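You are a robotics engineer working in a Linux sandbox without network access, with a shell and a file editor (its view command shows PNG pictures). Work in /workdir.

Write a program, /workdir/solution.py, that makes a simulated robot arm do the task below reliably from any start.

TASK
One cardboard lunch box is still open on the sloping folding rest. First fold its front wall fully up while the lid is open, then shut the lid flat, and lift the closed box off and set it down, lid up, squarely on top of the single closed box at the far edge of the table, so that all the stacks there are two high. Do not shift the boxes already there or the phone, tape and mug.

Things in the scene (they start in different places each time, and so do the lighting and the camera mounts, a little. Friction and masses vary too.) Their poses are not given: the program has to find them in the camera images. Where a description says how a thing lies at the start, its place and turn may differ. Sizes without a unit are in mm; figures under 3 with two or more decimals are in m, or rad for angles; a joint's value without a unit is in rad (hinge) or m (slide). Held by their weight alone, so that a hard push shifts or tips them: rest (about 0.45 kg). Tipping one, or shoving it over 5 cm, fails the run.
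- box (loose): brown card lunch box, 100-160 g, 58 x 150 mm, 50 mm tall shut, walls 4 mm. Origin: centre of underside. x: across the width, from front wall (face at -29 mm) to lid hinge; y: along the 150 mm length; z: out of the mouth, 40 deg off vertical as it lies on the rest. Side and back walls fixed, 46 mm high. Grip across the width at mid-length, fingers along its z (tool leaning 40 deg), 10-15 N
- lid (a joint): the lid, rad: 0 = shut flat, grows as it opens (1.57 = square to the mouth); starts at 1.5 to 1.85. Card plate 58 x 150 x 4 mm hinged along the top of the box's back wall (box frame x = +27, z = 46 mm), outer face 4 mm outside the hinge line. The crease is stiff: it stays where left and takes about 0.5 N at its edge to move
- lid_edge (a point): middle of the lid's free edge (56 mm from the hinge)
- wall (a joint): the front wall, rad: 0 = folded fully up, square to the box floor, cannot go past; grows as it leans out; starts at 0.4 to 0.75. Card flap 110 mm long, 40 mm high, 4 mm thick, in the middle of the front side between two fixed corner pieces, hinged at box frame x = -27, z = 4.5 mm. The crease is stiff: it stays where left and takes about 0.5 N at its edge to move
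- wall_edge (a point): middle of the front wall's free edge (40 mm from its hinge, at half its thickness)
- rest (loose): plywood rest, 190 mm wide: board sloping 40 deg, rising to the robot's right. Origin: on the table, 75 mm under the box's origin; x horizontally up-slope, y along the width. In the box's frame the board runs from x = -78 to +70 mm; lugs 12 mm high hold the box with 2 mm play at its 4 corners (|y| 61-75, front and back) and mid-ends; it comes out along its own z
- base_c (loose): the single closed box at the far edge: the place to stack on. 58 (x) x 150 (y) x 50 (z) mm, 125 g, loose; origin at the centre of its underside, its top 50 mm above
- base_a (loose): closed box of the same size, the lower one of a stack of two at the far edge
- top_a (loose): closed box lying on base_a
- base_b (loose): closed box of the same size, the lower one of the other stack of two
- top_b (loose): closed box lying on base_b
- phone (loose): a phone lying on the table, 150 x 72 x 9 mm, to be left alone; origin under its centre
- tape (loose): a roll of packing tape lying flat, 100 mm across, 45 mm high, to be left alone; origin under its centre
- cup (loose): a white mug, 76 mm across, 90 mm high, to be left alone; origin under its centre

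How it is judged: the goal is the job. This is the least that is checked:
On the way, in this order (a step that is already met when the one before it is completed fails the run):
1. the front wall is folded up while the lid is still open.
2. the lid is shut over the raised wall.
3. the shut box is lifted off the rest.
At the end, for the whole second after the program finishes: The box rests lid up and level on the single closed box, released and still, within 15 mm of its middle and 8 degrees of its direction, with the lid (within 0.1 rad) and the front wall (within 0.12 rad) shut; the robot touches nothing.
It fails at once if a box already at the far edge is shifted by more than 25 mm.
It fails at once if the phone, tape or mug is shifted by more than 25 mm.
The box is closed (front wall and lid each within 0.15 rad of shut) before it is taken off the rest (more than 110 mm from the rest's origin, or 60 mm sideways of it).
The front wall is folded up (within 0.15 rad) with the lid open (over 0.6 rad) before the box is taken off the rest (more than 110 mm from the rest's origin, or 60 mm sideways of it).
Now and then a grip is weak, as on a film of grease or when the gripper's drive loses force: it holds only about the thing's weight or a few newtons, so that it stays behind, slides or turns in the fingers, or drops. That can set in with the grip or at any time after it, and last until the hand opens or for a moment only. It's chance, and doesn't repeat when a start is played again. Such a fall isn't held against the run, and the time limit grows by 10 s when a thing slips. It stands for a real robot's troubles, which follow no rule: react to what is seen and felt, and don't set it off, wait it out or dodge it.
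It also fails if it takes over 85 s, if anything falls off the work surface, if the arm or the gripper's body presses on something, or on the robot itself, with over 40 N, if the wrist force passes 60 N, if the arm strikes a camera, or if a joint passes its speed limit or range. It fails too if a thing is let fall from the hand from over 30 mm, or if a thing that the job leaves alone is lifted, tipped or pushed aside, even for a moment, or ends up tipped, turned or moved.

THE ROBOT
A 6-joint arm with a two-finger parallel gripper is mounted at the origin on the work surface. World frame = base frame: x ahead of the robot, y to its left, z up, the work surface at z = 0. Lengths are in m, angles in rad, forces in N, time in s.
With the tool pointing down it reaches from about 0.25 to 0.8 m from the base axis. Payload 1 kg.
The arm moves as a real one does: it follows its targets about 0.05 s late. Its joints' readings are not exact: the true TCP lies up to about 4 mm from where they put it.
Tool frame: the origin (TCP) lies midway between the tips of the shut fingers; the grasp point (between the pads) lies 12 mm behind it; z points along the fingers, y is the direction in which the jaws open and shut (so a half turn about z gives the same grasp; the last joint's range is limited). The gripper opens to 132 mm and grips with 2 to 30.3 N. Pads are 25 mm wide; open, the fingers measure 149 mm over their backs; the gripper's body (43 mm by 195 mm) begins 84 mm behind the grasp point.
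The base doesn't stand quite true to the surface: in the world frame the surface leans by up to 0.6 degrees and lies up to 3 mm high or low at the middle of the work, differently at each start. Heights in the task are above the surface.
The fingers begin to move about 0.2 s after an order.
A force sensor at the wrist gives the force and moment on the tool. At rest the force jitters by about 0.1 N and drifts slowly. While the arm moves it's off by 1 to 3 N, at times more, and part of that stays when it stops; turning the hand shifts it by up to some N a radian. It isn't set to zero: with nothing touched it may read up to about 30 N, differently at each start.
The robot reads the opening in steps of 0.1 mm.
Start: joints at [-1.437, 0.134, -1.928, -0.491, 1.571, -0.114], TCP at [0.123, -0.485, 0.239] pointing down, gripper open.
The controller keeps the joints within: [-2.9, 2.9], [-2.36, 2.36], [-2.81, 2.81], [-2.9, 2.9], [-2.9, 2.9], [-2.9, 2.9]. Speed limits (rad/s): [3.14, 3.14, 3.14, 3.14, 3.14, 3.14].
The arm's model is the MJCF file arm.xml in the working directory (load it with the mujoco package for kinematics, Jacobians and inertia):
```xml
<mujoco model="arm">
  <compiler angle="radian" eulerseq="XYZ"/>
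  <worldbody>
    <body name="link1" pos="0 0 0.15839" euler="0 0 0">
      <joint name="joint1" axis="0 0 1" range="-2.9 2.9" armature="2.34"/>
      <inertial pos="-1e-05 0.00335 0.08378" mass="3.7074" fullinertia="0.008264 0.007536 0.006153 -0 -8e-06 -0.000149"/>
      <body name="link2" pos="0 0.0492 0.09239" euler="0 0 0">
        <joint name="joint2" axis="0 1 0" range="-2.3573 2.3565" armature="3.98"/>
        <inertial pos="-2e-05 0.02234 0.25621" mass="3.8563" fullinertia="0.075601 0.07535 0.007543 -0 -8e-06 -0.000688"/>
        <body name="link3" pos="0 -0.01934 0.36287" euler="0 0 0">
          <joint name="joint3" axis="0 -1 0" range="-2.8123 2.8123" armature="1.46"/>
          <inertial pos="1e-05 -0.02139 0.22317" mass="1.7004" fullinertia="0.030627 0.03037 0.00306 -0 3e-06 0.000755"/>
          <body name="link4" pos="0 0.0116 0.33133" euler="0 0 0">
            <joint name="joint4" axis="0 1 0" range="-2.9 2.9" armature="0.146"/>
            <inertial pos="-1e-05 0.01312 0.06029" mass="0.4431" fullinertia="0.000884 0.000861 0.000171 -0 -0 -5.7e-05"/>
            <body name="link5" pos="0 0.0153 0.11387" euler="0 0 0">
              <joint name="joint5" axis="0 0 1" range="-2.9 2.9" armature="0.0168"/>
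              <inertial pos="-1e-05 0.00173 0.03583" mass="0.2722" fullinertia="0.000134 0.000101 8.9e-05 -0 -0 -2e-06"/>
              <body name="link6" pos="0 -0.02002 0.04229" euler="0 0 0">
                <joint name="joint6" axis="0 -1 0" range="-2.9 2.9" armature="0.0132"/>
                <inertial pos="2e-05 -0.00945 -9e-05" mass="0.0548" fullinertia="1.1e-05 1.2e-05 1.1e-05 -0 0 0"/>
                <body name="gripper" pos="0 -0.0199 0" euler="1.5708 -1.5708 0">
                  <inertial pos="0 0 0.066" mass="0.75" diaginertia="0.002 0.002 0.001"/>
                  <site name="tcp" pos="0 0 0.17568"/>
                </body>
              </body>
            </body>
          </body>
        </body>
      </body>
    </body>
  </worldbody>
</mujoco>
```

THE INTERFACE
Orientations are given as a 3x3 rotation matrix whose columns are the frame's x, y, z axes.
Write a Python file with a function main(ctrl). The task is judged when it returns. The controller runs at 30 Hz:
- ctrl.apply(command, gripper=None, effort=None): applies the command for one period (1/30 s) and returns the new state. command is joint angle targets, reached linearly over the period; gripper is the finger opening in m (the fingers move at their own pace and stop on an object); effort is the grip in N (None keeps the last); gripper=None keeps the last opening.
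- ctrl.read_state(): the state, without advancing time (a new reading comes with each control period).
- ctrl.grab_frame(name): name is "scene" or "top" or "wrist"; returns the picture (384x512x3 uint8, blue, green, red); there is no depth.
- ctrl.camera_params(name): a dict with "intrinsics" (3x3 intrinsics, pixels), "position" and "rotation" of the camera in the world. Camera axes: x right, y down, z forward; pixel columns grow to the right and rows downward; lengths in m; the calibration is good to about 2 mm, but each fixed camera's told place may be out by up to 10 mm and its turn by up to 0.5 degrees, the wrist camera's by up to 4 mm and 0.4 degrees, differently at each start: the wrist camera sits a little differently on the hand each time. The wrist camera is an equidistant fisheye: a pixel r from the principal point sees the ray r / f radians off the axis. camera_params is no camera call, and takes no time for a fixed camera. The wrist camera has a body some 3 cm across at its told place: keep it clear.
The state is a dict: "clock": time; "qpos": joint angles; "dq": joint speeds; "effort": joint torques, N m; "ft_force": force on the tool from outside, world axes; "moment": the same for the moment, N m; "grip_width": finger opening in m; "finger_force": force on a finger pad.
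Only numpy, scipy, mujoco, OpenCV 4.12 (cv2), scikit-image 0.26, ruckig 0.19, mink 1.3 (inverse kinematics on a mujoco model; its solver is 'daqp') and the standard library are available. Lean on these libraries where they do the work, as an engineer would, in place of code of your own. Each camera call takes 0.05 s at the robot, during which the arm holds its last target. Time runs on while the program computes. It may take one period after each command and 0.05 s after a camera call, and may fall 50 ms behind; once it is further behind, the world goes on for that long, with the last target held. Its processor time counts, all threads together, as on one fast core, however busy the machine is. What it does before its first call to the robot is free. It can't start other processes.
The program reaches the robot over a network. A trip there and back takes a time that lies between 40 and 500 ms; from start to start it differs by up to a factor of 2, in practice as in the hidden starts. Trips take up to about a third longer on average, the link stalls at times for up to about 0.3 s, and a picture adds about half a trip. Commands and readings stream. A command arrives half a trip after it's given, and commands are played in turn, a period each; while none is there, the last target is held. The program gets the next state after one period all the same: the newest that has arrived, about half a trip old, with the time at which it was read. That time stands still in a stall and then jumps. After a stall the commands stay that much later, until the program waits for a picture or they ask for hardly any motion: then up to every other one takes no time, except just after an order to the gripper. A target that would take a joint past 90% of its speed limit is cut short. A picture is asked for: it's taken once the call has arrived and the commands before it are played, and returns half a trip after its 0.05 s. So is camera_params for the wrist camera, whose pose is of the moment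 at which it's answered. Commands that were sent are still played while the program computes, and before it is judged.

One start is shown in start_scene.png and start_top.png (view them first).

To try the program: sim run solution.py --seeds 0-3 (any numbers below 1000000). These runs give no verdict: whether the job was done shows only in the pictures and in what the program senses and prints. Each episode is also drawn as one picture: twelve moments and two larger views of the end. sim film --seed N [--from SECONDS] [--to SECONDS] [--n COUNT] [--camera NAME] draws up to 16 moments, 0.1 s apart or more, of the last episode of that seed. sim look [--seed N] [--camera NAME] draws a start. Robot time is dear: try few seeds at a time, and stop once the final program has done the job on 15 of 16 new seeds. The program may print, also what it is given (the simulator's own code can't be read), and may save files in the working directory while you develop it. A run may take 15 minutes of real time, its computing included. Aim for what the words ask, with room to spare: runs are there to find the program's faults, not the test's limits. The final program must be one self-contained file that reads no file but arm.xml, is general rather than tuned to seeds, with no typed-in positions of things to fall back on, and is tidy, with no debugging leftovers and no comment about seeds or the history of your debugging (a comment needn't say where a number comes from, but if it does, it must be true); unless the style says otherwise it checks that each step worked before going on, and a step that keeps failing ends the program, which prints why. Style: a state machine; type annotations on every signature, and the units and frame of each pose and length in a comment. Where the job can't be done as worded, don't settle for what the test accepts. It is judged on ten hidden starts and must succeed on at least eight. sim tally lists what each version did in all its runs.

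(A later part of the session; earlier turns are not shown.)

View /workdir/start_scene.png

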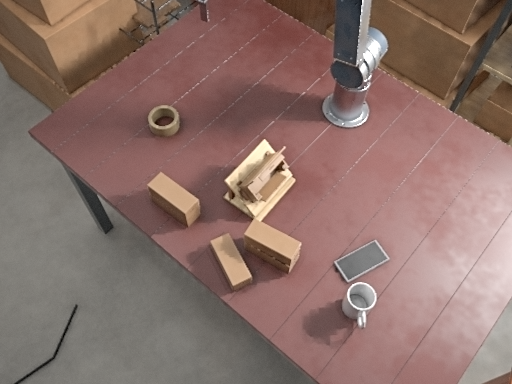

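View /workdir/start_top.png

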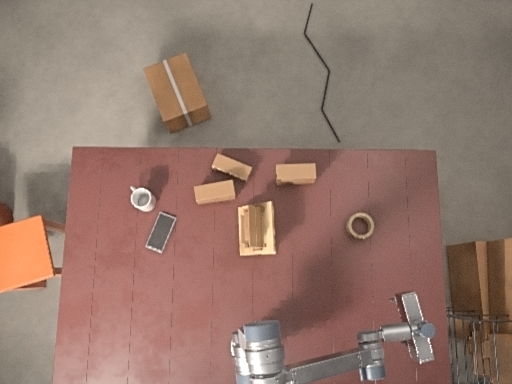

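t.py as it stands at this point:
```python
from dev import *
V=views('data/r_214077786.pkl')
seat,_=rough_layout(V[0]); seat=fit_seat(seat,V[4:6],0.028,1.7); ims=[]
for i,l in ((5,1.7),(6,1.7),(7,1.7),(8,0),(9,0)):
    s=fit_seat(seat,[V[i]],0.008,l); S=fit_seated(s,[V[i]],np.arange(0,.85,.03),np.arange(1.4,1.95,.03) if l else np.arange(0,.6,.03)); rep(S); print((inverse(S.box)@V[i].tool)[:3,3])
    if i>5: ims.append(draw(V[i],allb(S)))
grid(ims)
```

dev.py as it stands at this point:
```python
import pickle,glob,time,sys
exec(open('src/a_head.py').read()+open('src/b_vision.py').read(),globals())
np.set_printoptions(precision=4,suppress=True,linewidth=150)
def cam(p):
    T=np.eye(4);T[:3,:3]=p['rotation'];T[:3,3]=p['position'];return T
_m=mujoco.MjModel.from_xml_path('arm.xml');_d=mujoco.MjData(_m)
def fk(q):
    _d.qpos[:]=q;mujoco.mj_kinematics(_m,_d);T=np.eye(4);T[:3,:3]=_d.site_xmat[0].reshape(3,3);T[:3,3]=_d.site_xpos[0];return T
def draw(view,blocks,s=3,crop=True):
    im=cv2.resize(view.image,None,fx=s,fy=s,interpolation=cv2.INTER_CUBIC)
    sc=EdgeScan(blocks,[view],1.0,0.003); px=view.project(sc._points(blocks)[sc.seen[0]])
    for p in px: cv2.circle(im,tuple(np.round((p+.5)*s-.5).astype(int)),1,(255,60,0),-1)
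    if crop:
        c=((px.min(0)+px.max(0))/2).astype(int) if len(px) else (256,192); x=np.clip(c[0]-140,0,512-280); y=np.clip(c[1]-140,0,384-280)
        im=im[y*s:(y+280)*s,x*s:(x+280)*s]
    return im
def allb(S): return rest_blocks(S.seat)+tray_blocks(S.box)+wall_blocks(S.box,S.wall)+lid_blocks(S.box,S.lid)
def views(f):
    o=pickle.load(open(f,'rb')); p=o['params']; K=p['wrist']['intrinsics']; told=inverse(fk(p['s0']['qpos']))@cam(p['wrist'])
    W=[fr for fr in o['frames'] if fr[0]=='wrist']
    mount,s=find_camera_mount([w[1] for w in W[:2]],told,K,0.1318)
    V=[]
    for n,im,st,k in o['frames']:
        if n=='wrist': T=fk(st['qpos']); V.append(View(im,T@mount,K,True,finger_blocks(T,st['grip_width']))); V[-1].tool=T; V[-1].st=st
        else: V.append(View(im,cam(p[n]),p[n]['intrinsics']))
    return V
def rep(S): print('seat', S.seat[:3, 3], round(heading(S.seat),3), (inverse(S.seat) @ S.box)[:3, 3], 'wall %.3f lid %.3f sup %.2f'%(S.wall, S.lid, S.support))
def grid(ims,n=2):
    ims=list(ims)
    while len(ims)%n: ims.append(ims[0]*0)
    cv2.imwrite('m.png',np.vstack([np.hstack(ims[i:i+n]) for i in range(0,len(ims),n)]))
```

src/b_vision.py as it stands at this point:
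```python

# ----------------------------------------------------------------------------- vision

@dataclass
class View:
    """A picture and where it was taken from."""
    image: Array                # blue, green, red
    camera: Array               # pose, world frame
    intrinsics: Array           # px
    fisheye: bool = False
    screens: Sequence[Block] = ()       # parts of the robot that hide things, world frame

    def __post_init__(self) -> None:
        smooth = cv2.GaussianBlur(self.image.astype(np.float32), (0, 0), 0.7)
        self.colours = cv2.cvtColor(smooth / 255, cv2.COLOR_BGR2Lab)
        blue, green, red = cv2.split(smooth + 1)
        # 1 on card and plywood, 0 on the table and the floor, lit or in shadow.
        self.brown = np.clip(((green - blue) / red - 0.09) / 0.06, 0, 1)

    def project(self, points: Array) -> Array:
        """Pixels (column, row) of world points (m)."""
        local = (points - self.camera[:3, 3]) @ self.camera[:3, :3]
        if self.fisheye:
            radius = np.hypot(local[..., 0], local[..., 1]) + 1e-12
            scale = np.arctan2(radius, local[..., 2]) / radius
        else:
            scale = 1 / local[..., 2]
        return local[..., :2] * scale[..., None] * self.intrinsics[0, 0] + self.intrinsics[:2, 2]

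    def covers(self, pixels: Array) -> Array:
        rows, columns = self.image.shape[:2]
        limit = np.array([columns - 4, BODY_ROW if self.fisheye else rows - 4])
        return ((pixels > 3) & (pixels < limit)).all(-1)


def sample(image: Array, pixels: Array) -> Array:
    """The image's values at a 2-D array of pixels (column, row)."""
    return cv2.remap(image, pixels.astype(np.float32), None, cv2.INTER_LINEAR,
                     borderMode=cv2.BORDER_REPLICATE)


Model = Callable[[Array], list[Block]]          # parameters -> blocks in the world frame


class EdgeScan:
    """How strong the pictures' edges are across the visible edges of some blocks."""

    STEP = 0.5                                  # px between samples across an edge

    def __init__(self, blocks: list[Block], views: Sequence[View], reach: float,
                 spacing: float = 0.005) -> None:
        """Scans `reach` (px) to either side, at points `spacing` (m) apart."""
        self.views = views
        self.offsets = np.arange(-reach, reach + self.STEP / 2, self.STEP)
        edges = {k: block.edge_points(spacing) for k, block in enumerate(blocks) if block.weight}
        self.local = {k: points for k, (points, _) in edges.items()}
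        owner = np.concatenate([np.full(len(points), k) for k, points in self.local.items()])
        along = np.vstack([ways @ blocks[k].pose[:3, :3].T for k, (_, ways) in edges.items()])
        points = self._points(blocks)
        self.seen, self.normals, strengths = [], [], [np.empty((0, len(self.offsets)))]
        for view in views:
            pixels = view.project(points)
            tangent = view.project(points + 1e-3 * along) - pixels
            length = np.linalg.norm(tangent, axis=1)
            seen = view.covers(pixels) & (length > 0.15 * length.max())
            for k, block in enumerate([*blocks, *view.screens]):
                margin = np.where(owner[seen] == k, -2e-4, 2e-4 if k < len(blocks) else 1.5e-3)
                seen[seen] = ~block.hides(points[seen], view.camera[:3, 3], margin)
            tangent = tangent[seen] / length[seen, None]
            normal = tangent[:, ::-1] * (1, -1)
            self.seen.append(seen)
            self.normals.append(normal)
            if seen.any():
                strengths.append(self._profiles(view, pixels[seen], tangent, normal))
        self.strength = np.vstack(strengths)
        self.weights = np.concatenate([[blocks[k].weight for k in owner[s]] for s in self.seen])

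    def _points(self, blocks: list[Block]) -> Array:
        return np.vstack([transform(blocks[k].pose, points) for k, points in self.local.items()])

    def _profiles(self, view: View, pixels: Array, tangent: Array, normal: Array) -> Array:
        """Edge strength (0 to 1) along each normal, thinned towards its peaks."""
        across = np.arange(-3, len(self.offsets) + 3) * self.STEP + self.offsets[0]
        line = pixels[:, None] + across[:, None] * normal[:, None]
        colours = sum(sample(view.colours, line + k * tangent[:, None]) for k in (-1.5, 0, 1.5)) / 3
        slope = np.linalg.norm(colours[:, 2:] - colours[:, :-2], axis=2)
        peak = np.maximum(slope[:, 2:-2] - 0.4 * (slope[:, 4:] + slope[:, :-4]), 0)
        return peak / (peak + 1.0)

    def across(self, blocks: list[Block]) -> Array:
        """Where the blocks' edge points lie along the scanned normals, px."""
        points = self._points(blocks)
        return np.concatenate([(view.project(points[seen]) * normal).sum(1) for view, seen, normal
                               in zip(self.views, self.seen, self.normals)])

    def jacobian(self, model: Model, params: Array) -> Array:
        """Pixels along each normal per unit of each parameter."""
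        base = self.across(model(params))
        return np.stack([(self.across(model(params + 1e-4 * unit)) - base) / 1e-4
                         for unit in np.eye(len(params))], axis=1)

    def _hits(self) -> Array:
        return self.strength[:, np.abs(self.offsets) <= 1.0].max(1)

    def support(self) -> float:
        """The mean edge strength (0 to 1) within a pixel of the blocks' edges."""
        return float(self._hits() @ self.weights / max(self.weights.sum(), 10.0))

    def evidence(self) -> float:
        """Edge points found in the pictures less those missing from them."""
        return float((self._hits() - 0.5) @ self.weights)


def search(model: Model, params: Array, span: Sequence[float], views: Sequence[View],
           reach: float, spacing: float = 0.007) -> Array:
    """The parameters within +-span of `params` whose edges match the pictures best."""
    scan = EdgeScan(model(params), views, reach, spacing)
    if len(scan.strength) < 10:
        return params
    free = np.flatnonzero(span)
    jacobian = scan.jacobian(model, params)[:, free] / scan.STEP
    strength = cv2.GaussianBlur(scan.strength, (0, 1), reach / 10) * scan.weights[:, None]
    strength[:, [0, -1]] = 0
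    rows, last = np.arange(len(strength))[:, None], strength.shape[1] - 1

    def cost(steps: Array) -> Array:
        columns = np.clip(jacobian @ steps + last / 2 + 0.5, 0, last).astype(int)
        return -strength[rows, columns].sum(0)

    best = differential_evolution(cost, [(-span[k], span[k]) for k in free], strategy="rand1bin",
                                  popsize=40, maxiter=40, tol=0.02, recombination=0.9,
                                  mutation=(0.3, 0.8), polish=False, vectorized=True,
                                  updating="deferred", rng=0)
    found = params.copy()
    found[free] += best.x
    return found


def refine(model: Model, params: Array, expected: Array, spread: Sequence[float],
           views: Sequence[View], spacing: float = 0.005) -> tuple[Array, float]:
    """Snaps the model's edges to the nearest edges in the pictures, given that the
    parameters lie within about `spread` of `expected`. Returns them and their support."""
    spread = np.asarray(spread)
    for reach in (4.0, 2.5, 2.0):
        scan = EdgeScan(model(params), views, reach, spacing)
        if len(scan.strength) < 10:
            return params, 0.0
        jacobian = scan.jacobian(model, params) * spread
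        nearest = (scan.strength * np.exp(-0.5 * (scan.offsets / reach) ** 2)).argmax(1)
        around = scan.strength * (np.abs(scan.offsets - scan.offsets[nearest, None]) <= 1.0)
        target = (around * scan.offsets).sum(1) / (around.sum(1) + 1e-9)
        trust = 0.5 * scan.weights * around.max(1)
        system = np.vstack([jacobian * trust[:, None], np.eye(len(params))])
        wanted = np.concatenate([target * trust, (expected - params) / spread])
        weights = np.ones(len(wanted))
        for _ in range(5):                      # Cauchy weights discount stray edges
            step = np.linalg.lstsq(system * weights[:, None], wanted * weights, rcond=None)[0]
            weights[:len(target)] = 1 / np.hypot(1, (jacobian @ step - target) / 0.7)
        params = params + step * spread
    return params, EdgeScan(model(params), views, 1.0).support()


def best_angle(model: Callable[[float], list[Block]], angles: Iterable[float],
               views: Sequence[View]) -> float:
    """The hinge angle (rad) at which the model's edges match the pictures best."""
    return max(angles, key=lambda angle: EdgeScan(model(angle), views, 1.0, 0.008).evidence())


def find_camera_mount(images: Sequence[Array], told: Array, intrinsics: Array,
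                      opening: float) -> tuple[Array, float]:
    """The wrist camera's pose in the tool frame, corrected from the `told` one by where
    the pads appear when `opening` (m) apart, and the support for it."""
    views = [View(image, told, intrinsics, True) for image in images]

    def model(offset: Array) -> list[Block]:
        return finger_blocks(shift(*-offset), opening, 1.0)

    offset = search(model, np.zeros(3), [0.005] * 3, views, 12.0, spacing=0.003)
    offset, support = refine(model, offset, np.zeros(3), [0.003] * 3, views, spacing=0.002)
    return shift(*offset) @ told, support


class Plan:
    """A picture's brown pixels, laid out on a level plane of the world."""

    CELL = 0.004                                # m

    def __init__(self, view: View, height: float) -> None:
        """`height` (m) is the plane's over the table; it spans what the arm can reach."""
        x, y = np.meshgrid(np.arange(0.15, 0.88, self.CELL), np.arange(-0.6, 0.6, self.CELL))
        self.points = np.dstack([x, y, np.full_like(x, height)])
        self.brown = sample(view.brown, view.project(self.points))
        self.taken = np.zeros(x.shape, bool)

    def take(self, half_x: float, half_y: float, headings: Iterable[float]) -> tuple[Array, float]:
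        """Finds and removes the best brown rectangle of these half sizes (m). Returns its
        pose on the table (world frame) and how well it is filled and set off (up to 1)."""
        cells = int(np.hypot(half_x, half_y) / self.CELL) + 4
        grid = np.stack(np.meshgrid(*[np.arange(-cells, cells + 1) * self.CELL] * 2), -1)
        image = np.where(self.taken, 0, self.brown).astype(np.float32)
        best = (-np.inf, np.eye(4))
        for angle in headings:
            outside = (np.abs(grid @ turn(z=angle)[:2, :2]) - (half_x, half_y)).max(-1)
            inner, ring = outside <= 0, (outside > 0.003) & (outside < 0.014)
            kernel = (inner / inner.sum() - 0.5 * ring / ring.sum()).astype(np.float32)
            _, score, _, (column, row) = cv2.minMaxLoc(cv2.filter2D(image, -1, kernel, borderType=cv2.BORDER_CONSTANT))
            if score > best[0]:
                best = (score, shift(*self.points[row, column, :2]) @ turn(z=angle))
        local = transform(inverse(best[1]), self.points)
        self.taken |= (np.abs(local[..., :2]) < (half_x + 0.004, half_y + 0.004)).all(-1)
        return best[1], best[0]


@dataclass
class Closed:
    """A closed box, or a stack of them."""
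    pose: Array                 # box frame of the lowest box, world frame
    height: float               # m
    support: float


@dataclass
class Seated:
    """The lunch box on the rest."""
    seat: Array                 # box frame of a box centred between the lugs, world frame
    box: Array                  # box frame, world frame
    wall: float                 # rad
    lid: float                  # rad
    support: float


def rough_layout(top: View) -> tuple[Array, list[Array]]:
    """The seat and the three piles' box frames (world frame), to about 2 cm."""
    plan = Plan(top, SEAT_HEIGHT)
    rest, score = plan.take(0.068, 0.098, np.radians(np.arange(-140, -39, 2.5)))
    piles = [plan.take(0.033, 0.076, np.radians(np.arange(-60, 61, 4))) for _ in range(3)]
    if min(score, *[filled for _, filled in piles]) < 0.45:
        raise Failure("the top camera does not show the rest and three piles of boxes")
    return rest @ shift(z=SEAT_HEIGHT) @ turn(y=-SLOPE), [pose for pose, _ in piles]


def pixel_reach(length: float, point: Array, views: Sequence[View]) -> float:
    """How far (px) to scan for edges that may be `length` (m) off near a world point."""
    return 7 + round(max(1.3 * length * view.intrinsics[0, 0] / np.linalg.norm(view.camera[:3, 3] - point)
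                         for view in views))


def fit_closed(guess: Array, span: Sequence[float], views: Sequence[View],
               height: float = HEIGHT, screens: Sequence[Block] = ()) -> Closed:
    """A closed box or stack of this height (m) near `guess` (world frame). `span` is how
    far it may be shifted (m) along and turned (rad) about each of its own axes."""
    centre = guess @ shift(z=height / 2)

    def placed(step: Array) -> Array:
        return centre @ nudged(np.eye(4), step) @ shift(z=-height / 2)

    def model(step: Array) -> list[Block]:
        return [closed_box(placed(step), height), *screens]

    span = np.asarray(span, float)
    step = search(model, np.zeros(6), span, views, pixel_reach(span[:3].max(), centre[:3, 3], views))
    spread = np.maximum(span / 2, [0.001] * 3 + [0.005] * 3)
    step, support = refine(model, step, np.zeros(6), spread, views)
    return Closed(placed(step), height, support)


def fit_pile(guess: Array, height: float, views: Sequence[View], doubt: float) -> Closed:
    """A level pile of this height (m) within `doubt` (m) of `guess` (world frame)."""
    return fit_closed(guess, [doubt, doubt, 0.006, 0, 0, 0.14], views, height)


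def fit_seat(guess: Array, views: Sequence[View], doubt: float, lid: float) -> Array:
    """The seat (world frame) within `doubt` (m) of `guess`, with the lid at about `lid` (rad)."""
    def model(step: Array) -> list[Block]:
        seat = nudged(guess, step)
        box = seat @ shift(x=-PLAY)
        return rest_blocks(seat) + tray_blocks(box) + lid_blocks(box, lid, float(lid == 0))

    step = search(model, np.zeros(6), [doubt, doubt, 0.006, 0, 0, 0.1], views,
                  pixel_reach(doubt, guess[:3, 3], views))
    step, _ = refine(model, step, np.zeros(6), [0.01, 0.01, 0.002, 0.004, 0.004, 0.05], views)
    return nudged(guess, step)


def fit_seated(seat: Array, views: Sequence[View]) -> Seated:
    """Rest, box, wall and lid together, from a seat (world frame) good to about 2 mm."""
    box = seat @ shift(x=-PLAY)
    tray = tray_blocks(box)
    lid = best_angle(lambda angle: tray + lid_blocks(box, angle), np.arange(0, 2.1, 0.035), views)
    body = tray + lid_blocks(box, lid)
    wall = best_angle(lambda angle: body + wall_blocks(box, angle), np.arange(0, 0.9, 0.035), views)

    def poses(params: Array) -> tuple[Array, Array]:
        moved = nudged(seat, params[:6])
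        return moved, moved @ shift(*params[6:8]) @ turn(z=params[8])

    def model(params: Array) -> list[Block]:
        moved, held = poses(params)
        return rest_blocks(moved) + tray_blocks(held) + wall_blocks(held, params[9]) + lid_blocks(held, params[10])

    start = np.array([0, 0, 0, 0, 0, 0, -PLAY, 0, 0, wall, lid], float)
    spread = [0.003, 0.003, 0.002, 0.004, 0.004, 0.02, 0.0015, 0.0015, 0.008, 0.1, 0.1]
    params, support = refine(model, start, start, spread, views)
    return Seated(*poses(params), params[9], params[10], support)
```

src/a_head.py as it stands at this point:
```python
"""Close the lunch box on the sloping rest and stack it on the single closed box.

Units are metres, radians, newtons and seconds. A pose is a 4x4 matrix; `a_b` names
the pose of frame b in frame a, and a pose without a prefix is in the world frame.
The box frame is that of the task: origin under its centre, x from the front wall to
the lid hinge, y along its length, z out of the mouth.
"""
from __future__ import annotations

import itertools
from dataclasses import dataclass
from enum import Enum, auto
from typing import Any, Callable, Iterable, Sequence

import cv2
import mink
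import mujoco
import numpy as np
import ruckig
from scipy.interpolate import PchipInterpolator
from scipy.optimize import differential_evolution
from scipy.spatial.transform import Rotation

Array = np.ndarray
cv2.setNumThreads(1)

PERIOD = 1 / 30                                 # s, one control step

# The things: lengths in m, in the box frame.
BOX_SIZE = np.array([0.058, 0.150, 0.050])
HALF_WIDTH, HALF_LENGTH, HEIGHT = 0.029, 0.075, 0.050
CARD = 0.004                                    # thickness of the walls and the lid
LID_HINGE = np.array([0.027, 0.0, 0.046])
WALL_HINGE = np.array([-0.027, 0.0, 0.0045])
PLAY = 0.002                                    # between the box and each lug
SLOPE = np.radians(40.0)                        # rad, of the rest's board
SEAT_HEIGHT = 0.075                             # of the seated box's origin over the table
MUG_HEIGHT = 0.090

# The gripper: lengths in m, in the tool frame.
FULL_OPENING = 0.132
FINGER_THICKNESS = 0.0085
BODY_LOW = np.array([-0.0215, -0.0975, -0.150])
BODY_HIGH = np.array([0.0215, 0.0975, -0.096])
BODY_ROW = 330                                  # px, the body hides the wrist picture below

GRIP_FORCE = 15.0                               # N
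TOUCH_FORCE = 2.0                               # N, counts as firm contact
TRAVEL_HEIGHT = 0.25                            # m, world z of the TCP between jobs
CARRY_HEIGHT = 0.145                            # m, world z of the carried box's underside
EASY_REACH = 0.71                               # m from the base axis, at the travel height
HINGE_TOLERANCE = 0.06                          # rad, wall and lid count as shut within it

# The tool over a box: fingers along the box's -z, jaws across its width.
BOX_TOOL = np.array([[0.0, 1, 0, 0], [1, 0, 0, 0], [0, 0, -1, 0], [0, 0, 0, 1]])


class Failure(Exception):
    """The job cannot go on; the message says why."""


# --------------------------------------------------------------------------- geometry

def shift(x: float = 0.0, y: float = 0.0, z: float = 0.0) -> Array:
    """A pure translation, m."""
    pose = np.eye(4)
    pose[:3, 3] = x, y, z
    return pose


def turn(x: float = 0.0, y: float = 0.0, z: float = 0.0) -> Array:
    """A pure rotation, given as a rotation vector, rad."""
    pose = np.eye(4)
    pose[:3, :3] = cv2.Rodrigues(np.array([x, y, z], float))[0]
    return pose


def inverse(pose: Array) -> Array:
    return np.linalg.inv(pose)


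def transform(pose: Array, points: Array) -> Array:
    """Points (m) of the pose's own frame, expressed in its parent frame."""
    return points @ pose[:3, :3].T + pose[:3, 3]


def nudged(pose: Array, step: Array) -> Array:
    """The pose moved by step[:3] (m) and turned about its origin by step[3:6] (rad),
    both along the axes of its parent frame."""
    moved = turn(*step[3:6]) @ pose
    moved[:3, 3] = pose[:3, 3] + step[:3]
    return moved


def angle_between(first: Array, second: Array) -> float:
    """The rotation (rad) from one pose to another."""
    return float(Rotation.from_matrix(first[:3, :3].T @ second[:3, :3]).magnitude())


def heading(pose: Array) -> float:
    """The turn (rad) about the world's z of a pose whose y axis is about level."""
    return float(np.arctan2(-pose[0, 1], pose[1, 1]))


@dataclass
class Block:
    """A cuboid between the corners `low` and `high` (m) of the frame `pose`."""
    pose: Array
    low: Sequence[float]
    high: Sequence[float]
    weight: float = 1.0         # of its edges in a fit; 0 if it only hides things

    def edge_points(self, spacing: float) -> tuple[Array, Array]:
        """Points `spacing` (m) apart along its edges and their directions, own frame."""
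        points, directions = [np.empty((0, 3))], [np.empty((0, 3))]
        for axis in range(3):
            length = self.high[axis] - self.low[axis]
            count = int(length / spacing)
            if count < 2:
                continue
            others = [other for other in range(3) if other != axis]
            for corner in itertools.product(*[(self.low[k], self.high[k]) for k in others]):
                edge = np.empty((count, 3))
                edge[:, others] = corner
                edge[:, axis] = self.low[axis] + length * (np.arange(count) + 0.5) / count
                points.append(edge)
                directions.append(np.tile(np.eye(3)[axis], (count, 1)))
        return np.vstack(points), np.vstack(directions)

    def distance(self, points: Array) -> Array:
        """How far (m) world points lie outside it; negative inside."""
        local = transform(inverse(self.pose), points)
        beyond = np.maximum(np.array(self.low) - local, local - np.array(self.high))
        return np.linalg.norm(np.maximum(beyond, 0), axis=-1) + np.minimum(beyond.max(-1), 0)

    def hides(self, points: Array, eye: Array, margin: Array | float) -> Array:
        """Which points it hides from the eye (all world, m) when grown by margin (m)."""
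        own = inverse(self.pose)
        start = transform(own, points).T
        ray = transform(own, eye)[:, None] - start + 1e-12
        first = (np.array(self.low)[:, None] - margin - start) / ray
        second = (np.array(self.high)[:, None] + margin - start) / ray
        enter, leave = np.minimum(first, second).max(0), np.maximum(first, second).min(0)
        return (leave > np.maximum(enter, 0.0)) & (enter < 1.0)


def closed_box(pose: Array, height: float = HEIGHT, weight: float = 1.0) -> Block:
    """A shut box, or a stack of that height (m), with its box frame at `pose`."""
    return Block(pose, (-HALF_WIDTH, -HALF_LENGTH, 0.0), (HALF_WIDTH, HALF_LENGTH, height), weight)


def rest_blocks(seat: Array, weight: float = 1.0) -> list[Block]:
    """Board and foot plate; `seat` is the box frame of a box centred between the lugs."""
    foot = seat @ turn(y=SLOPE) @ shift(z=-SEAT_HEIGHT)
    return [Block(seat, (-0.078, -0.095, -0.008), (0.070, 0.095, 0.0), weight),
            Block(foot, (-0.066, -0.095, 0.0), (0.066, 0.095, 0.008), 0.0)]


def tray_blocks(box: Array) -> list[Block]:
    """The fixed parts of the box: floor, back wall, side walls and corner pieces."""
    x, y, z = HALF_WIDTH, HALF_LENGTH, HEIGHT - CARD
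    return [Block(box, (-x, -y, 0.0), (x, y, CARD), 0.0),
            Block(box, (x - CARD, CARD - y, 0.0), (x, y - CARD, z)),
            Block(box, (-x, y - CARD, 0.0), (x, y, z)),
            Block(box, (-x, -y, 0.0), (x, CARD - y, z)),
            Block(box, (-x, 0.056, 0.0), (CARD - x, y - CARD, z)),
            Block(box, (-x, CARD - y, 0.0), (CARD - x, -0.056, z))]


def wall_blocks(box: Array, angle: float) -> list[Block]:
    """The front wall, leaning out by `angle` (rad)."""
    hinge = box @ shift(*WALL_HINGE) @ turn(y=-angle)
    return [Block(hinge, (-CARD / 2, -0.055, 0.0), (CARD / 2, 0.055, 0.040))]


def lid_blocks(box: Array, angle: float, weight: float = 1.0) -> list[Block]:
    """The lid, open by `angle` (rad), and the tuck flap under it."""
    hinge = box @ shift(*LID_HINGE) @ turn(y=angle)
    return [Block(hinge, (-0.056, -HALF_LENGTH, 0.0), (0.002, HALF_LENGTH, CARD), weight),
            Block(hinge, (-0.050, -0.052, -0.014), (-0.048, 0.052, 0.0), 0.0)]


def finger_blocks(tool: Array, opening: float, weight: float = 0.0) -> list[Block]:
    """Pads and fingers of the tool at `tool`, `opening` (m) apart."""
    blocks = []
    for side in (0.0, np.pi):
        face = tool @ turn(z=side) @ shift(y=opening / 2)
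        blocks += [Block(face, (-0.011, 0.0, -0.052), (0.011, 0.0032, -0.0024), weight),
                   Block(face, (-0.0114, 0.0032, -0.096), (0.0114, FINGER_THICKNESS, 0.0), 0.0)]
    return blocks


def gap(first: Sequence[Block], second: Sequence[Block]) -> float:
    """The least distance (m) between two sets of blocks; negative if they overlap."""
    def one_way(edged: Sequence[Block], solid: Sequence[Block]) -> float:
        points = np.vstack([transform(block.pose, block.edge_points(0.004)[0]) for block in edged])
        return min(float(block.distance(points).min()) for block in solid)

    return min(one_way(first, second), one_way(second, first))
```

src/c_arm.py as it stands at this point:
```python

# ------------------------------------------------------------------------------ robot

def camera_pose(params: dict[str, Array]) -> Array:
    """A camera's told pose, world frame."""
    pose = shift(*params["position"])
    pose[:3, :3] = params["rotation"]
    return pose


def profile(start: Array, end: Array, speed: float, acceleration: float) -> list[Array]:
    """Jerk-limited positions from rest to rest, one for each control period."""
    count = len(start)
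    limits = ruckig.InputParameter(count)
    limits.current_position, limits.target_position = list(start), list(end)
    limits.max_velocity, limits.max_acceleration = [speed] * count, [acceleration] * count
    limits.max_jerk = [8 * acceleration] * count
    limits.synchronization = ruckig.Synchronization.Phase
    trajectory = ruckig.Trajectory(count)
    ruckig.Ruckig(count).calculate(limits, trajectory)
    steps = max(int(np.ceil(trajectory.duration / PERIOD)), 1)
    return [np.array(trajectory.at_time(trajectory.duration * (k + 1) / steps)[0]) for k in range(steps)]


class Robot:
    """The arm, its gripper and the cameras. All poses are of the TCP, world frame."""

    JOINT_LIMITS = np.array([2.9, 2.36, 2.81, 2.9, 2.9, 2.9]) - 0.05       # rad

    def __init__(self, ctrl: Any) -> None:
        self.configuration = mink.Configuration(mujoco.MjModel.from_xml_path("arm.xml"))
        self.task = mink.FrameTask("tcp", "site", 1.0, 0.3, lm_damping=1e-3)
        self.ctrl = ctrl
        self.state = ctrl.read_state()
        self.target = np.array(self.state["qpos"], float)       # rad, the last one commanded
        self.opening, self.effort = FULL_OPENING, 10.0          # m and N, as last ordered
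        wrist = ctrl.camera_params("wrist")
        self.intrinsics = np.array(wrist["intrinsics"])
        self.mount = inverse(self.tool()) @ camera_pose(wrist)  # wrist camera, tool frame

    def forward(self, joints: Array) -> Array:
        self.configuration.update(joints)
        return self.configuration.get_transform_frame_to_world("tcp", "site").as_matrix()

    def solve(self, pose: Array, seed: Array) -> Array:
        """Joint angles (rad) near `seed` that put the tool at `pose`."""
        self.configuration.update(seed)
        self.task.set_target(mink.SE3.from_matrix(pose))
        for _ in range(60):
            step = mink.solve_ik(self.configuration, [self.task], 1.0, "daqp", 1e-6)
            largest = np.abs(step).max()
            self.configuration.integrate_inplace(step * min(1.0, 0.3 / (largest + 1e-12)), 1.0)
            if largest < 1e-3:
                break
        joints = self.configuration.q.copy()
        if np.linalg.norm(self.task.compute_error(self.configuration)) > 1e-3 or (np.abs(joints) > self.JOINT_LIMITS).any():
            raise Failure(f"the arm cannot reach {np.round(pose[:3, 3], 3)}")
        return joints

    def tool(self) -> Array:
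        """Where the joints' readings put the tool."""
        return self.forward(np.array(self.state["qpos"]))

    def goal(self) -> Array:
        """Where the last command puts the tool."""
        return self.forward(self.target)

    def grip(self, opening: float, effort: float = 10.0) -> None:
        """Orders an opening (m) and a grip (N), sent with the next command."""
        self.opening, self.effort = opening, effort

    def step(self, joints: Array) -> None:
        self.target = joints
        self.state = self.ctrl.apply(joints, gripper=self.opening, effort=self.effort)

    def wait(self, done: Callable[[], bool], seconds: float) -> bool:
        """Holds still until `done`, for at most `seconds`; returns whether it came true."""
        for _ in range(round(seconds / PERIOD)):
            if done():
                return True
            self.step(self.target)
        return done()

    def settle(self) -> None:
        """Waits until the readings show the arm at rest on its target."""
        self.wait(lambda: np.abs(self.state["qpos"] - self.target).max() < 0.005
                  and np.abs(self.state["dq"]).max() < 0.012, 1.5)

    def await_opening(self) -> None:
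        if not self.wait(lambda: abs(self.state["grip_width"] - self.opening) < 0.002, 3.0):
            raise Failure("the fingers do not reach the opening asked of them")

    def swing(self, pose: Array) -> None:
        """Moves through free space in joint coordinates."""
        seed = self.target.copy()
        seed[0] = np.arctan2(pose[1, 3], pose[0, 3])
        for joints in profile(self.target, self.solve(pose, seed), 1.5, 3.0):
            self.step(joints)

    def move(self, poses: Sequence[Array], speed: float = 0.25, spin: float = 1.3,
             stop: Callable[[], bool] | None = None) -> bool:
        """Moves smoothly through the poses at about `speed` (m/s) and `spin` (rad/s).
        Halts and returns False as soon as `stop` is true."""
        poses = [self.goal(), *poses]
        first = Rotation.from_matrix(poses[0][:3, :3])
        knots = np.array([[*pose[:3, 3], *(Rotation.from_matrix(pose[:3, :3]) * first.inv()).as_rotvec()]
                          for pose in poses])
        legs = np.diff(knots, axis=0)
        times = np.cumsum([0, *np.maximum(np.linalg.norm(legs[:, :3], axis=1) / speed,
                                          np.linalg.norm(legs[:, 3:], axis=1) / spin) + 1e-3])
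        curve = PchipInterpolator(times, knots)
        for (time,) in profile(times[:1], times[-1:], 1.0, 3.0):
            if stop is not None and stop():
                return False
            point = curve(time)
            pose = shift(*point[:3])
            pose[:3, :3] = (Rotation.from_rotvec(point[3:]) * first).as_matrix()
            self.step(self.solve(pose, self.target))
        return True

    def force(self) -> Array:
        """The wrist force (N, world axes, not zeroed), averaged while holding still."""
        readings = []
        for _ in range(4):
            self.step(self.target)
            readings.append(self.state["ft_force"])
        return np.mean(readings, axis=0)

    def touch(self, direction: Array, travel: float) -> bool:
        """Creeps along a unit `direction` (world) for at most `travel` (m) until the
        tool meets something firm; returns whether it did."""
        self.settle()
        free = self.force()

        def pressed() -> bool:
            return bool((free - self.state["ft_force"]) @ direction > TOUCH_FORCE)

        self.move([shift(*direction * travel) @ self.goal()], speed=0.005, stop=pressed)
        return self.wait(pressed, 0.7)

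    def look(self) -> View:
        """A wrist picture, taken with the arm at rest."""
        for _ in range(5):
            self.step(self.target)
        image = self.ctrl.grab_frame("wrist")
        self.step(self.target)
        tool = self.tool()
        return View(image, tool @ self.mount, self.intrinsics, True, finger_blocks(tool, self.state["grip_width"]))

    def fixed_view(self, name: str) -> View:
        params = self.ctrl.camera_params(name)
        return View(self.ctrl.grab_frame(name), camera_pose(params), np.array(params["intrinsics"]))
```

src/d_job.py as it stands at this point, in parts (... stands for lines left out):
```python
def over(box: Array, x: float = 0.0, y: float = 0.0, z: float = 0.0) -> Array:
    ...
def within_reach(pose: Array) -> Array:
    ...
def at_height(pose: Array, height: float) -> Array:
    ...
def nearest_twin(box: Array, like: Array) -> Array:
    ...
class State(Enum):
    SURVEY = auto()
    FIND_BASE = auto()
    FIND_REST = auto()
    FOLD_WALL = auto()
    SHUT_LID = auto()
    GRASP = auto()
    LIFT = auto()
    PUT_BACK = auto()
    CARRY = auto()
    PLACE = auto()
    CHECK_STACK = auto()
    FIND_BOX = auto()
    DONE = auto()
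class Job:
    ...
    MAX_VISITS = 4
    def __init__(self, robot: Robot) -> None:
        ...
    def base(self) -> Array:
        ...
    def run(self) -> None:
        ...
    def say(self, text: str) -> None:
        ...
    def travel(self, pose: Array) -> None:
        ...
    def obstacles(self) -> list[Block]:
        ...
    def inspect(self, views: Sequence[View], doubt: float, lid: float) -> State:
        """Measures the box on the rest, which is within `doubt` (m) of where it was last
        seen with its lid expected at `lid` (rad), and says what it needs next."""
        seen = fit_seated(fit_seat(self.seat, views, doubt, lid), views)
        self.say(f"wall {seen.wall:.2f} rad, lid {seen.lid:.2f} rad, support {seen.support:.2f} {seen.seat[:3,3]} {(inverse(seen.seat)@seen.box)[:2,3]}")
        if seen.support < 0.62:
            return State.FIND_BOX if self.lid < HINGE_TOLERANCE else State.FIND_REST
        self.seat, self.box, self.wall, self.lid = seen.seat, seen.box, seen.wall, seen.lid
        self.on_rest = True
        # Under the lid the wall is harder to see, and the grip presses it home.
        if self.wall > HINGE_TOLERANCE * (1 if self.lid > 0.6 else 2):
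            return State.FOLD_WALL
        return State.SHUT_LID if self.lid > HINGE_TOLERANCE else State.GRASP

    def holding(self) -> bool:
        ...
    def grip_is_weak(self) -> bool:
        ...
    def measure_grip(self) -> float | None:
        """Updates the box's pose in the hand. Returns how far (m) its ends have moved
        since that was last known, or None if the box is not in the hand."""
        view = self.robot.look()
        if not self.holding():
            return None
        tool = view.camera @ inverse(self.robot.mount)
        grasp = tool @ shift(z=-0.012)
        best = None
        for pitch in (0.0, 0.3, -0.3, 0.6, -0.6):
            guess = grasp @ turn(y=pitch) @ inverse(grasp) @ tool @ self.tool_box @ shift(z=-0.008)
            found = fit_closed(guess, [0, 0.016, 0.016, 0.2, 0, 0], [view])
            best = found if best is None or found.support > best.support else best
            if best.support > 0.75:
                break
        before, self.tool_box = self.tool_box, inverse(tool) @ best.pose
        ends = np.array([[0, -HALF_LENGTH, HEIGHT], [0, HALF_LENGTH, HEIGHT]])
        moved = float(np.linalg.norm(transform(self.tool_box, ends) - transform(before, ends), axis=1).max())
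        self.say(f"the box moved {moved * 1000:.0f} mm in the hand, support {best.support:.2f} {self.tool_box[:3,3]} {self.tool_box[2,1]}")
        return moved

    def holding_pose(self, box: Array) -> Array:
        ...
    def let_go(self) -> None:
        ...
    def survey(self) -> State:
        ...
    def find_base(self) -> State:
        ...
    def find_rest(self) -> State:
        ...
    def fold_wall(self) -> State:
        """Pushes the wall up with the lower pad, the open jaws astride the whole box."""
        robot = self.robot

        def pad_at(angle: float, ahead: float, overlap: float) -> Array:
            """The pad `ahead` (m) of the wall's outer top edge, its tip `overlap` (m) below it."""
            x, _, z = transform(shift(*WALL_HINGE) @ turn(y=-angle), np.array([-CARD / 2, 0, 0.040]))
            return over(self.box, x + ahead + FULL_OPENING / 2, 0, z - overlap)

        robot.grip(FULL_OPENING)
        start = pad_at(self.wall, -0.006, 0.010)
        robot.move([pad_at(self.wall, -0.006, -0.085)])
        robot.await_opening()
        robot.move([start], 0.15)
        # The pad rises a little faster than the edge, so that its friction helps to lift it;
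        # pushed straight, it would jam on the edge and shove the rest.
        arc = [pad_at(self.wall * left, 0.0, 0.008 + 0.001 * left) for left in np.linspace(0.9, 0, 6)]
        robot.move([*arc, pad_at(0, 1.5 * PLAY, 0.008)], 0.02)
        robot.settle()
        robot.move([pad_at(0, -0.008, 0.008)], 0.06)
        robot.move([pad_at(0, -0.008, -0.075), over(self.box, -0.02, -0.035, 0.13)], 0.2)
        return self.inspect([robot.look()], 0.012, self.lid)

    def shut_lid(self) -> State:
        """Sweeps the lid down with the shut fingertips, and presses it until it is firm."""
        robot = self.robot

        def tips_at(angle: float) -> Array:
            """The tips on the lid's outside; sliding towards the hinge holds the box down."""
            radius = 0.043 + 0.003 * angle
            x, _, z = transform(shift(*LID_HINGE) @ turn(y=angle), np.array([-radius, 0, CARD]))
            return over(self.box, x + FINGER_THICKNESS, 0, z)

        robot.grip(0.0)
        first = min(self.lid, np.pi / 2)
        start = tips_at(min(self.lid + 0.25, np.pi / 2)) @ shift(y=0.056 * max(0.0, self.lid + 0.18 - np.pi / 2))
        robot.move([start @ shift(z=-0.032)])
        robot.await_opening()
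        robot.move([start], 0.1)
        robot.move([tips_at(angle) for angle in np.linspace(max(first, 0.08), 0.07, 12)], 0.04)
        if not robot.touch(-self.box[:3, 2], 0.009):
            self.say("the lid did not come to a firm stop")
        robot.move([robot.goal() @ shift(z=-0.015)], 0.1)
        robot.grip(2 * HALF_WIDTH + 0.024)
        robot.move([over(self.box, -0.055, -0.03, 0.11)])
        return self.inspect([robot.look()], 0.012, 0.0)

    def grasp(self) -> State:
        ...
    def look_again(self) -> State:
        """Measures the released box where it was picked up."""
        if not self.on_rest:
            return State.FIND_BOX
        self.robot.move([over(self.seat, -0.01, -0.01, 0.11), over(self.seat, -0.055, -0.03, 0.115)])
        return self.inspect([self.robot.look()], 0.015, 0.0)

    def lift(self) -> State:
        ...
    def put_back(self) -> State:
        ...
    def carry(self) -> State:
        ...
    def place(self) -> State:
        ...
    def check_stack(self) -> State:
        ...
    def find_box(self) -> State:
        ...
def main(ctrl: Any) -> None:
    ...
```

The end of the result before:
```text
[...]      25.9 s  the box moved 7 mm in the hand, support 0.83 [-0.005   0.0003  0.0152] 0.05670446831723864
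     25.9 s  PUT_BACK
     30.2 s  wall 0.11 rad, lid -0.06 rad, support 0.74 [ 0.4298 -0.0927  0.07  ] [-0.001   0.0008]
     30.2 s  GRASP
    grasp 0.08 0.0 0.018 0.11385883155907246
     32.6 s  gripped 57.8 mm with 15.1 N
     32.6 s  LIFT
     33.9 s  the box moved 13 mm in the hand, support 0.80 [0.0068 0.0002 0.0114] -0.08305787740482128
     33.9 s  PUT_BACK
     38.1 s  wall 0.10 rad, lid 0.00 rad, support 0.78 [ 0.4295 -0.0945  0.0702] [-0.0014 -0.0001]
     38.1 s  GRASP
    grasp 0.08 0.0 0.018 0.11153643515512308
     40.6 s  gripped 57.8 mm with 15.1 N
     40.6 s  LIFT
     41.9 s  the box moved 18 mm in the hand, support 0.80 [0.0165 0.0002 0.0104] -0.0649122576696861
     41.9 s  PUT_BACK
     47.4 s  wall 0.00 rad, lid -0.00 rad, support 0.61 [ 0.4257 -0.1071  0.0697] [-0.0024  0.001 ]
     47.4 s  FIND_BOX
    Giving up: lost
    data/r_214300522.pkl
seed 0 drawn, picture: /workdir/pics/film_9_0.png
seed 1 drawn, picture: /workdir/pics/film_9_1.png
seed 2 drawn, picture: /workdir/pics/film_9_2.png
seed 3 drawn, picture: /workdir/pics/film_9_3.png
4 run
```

```bash
cd /workdir; cat > t.py <<'E'
from dev import *
ims=[]
for f in ('data/r_214293504.pkl','data/r_214300522.pkl'):
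    V=views(f)
    o=pickle.load(open(f,'rb')); Q=np.array([l[0] for l in o['log']]); d=abs(np.diff(Q,axis=0))*30; i=d.max(1).argmax(); print(o['log'][i][2]['clock'],d[i-3:i+3])
    dq=np.array([l[2]['dq'] for l in o['log']]); i=abs(dq).max(1).argmax(); print(o['log'][i][2]['clock'],dq[i])
    H=[v for v in V[1:] if v.fisheye and abs(v.st['grip_width']-.058)<.002]
    for v in H[:2]:
        ims.append(draw(v,[closed_box(v.tool@inverse(shift(z=0.018)@BOX_TOOL))]))
    v=V[7]; seat,_=rough_layout(V[0]); seat=fit_seat(seat,V[4:6],0.028,1.7);s=fit_seat(seat,[v],0.008,0.); S=fit_seated(s,[v]); rep(S); ims.append(draw(v,allb(S)))
grid([cv2.resize(i,None,fx=.8,fy=.8) for i in ims],3)
E
python t.py
```

View /workdir/m.png

```text
5.6333 [[1.2868 0.1764 0.2757 0.3538 1.2496 3.2817]
 [1.286  0.1049 0.0926 0.6549 1.2156 3.3439]
 [1.2643 0.0334 0.09   0.9475 1.1501 3.3803]
 [1.2231 0.0376 0.2664 1.2163 1.0565 3.3855]
 [1.1644 0.1076 0.4307 1.4462 0.9404 3.3539]
 [1.0912 0.175  0.5763 1.6238 0.8092 3.2805]]
5.8667 [ 0.9542  0.0864  0.4528  1.3455 -0.7158  2.8545]
seat [0.555  0.1309 0.0721] -1.362 [-0.0023 -0.0001  0.    ] wall 0.085 lid 0.029 sup 0.79
3.3333 [[0.1195 0.1636 0.0411 0.0125 0.1053 1.4797]
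 [0.1233 0.1748 0.0497 0.004  0.1041 1.5571]
 [0.1233 0.1813 0.0575 0.0051 0.0992 1.5926]
 [0.1206 0.1841 0.0639 0.0138 0.0917 1.5952]
 [0.1175 0.1862 0.0698 0.0218 0.0836 1.5926]
 [0.1143 0.1881 0.0753 0.0292 0.0754 1.5899]]
3.5333 [ 0.121   0.1927  0.0715 -0.0003 -0.0802  1.6055]
seat [ 0.431  -0.0888  0.07  ] -1.823 [-0.0019 -0.0014  0.    ] wall 0.095 lid 0.020 sup 0.80
```

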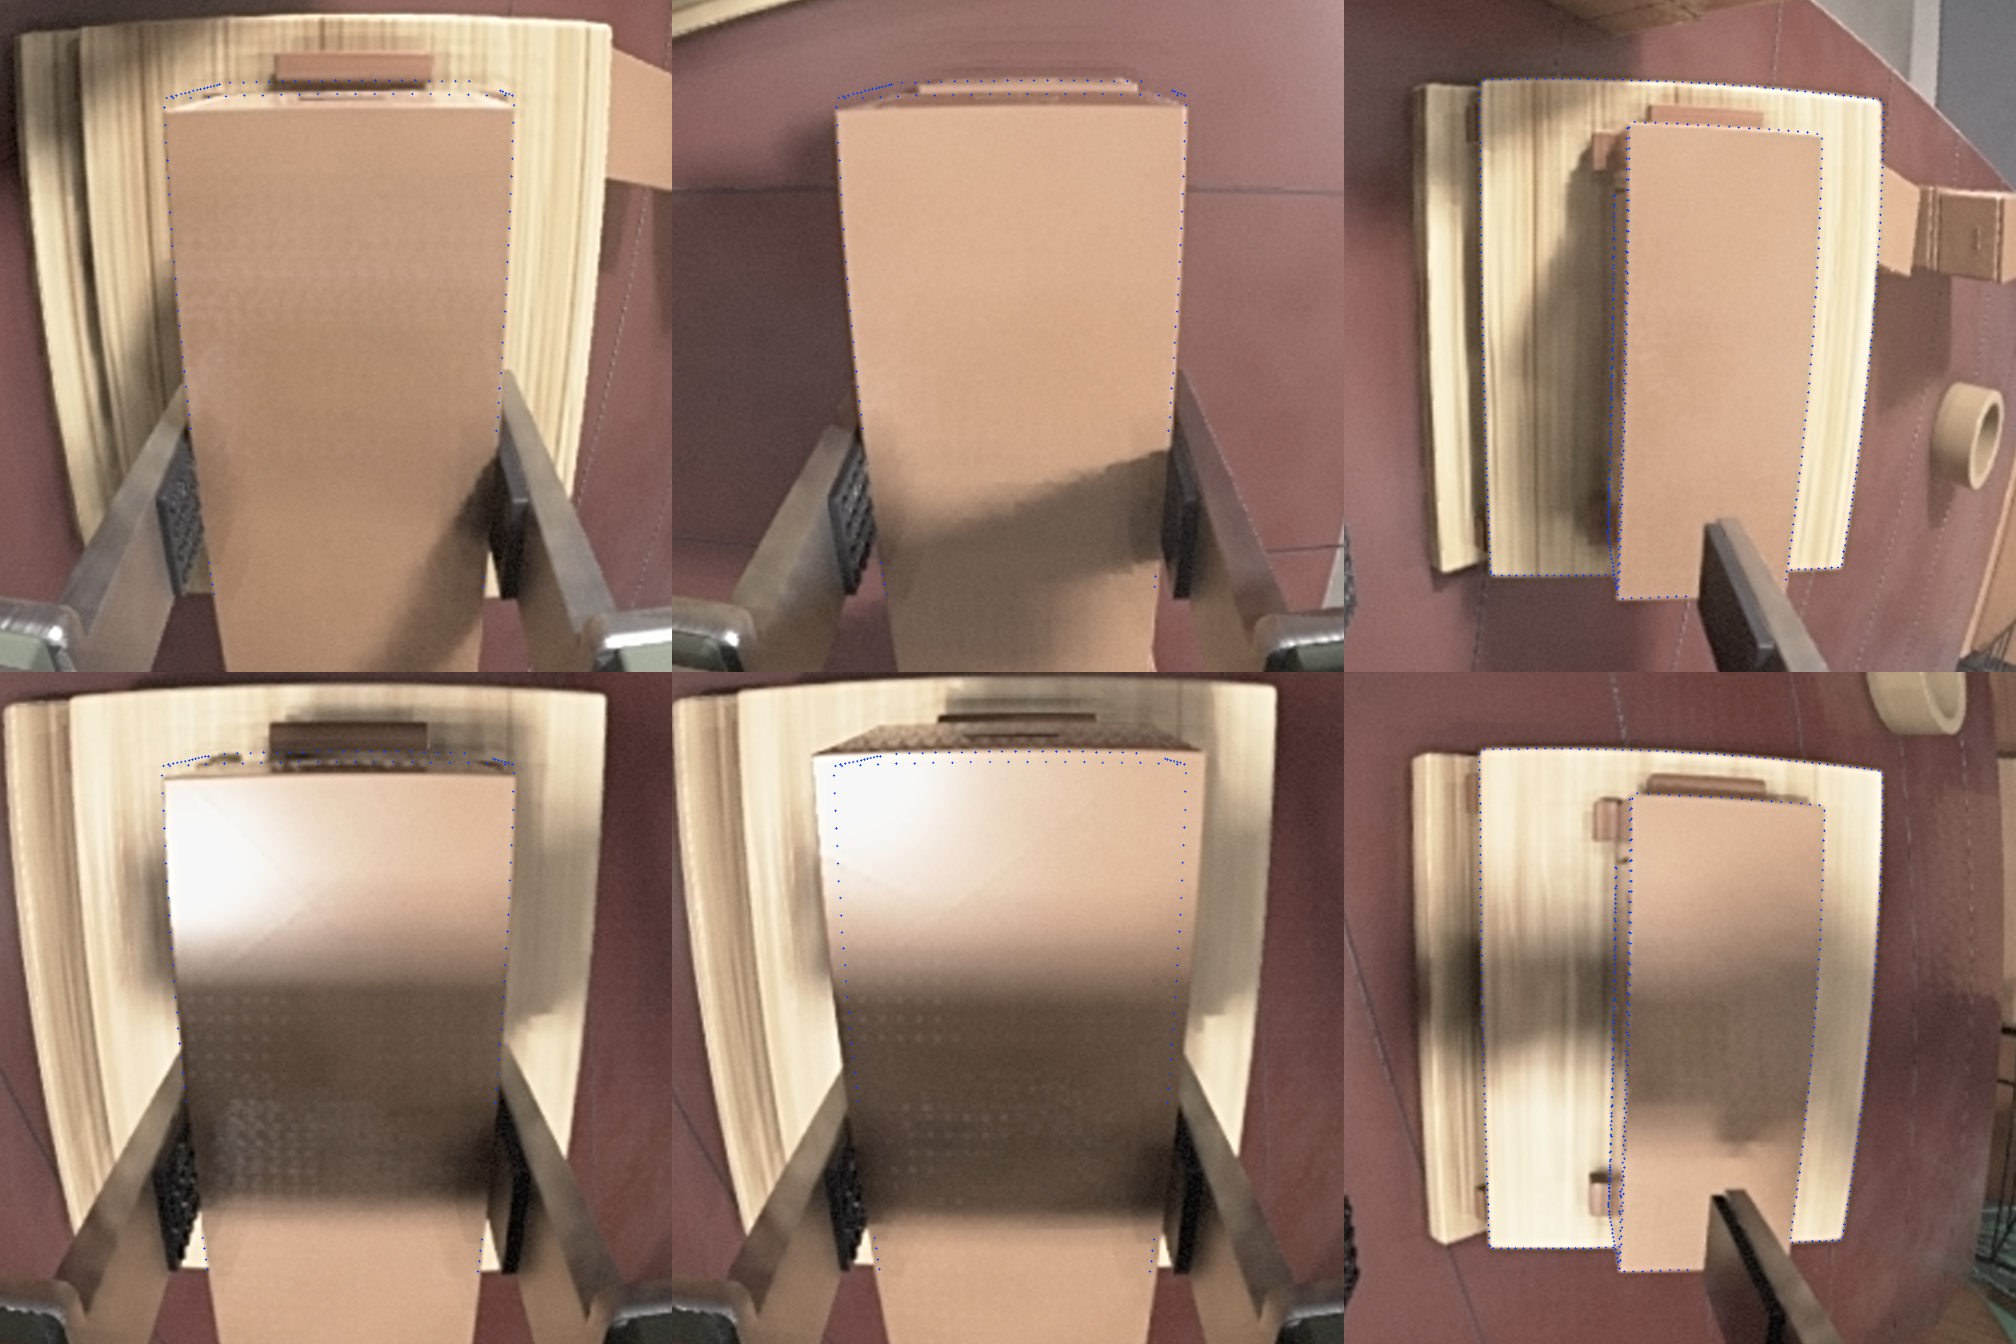

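```bash
cd /workdir; python - <<'E'
s=open('src/b_vision.py').read()
s=s.replace("2e-4 if k < len(blocks) else 1.5e-3)","2e-4)")
s=s.replace('''def fit_seat(guess''','''def fit_held(tool_box: Array, view: View, tool: Array) -> Closed:
    """The box between the pads of the tool at `tool` (world frame), last known at `tool_box`
    (tool frame). It can slide and turn only in the pads' plane; only its lid shows well."""
    lid = inverse(tool_box @ shift(z=HEIGHT))

    def placed(step: Array) -> Array:
        return tool @ nudged(shift(z=-0.020), step) @ shift(z=0.020) @ tool_box

    def model(step: Array) -> list[Block]:
        return [Block(placed(step), (-HALF_WIDTH, -HALF_LENGTH, HEIGHT - 5e-4), (HALF_WIDTH, HALF_LENGTH, HEIGHT))]

    spread = [0.008, 0.001, 0.008, 0.01, 0.1, 0.01]
    step, support = refine(model, np.zeros(6), np.zeros(6), spread, [view], 0.003)
    for pitch in (0.0, 0.25, -0.25, 0.5, -0.5):
        if support > 0.8:
            break
        start = search(model, np.array([0, 0, 0.010, 0, pitch, 0]), [0.018, 0, 0.015, 0, 0.15, 0], [view], 45.0, 0.003)
        other, backing = refine(model, start, start * (1, 0, 1, 0, 1, 0), spread, [view], 0.003)
        if backing > support + 0.03:
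            step, support = other, backing
    return Closed(placed(step), HEIGHT, support)


def fit_seat(guess''').replace("    lid = inverse(tool_box @ shift(z=HEIGHT))\n\n","")
s=s.replace('''    wall = best_angle(lambda angle: body + wall_blocks(box, angle), np.arange(0, 0.9, 0.035), views)
''','''    shown = lid > LID_OPEN                      # a lower lid hides the wall's edge
    wall = best_angle(lambda angle: body + wall_blocks(box, angle), np.arange(0, 0.9, 0.035), views) if shown else 0.0
''').replace('''        return rest_blocks(moved) + tray_blocks(held) + wall_blocks(held, params[9]) + lid_blocks(held, params[10])''','''        front = wall_blocks(held, params[9]) if shown else []
        return rest_blocks(moved) + tray_blocks(held) + front + lid_blocks(held, params[10])''')
open('src/b_vision.py','w').write(s)
s=open('src/a_head.py').read()
s=s.replace("\n\n# The tool over a box","\nLID_OPEN = 0.6                                  # rad, the lid counts as open beyond it\n\n# The tool over a box")
open('src/a_head.py','w').write(s)
s=open('src/c_arm.py').read()
a=s.index("        for (time,) in profile("); b=s.index("    def force(")
s=s[:a]+'''
        def joint_path(pace: float) -> Array:
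            path = [self.target]
            for (time,) in profile(times[:1], times[-1:], pace, 3.0 * pace):
                point = curve(time)
                pose = shift(*point[:3])
                pose[:3, :3] = (Rotation.from_rotvec(point[3:]) * first).as_matrix()
                path.append(self.solve(pose, path[-1]))
            return np.array(path)

        path = joint_path(1.0)
        fastest = np.abs(np.diff(path, axis=0)).max() / PERIOD
        if fastest > self.JOINT_SPEED:
            path = joint_path(self.JOINT_SPEED / fastest)
        for joints in path[1:]:
            if stop is not None and stop():
                return False
            self.step(joints)
        return True

'''+s[b:]
s=s.replace("# rad\n\n    def __init__","# rad\n    JOINT_SPEED = 2.0                                                       # rad/s\n\n    def __init__")
open('src/c_arm.py','w').write(s)
s=open('src/d_job.py').read()
a=s.index("        grasp = tool @ shift(z=-0.012)"); b=s.index("        before, self.tool_box")
s=s[:a]+"        best = fit_held(self.tool_box, view, tool)\n"+s[b:]
s=s.replace('''        # Under the lid the wall is harder to see, and the grip presses it home.
        if self.wall > HINGE_TOLERANCE * (1 if self.lid > 0.6 else 2):''','''        if self.wall > HINGE_TOLERANCE:''')
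s=s.replace('''        robot.grip(2 * HALF_WIDTH + 0.024)
        robot.move([over(self.box, -0.055, -0.03, 0.11)])''','''        robot.grip(FULL_OPENING)
        robot.move([over(self.box, -0.03, -0.005, 0.11)])
        robot.await_opening()''')
s=s.replace('''        self.robot.move([over(self.seat, -0.01, -0.01, 0.11), over(self.seat, -0.055, -0.03, 0.115)])''','''        self.robot.move([over(self.seat, z=0.12)])
        self.robot.grip(FULL_OPENING)
        self.robot.move([over(self.seat, -0.03, -0.005, 0.12)])
        self.robot.await_opening()''')
open('src/d_job.py','w').write(s)
E
cat > t.py <<'E'
from dev import *
ims=[]
for f in sorted(glob.glob('data/r_2142*')+glob.glob('data/r_2143*')):
    V=views(f); print(f)
    H=[v for v in V[1:] if v.fisheye and abs(v.st['grip_width']-.058)<.002]
    for v in H:
        t=time.process_time()
        c=fit_held(inverse(shift(z=0.018)@BOX_TOOL),v,v.tool); T=inverse(v.tool)@c.pose; print(T[:3,3],T[2,1].round(3),round(c.support,2),round(time.process_time()-t,2))
        ims.append(draw(v,[closed_box(c.pose)]))
grid([cv2.resize(i,None,fx=.55,fy=.55) for i in ims],4)
E
python t.py
```

```text
data/r_214286282.pkl
[0.0008 0.0003 0.0172] 0.004 0.79 0.11
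[0.0006 0.0005 0.0171] 0.004 0.7 0.12
data/r_214293504.pkl
[0.0009 0.0002 0.017 ] -0.007 0.79 0.13
[-0.0026  0.0003  0.0157] 0.016 0.84 0.02
data/r_214300522.pkl
[-0.0021  0.0003  0.0173] 0.001 0.82 0.06
[0.006  0.0003 0.0106] -0.07 0.79 0.14
[0.0015 0.0003 0.0113] -0.075 0.81 0.07
data/r_214302723.pkl
[-0.0019  0.0005  0.0162] 0.009 0.81 0.01
[0.0051 0.0004 0.0104] -0.067 0.81 0.0
[0.0016 0.0004 0.0109] -0.071 0.83 0.03
[-0.0001  0.0004  0.017 ] -0.001 0.81 0.0
```

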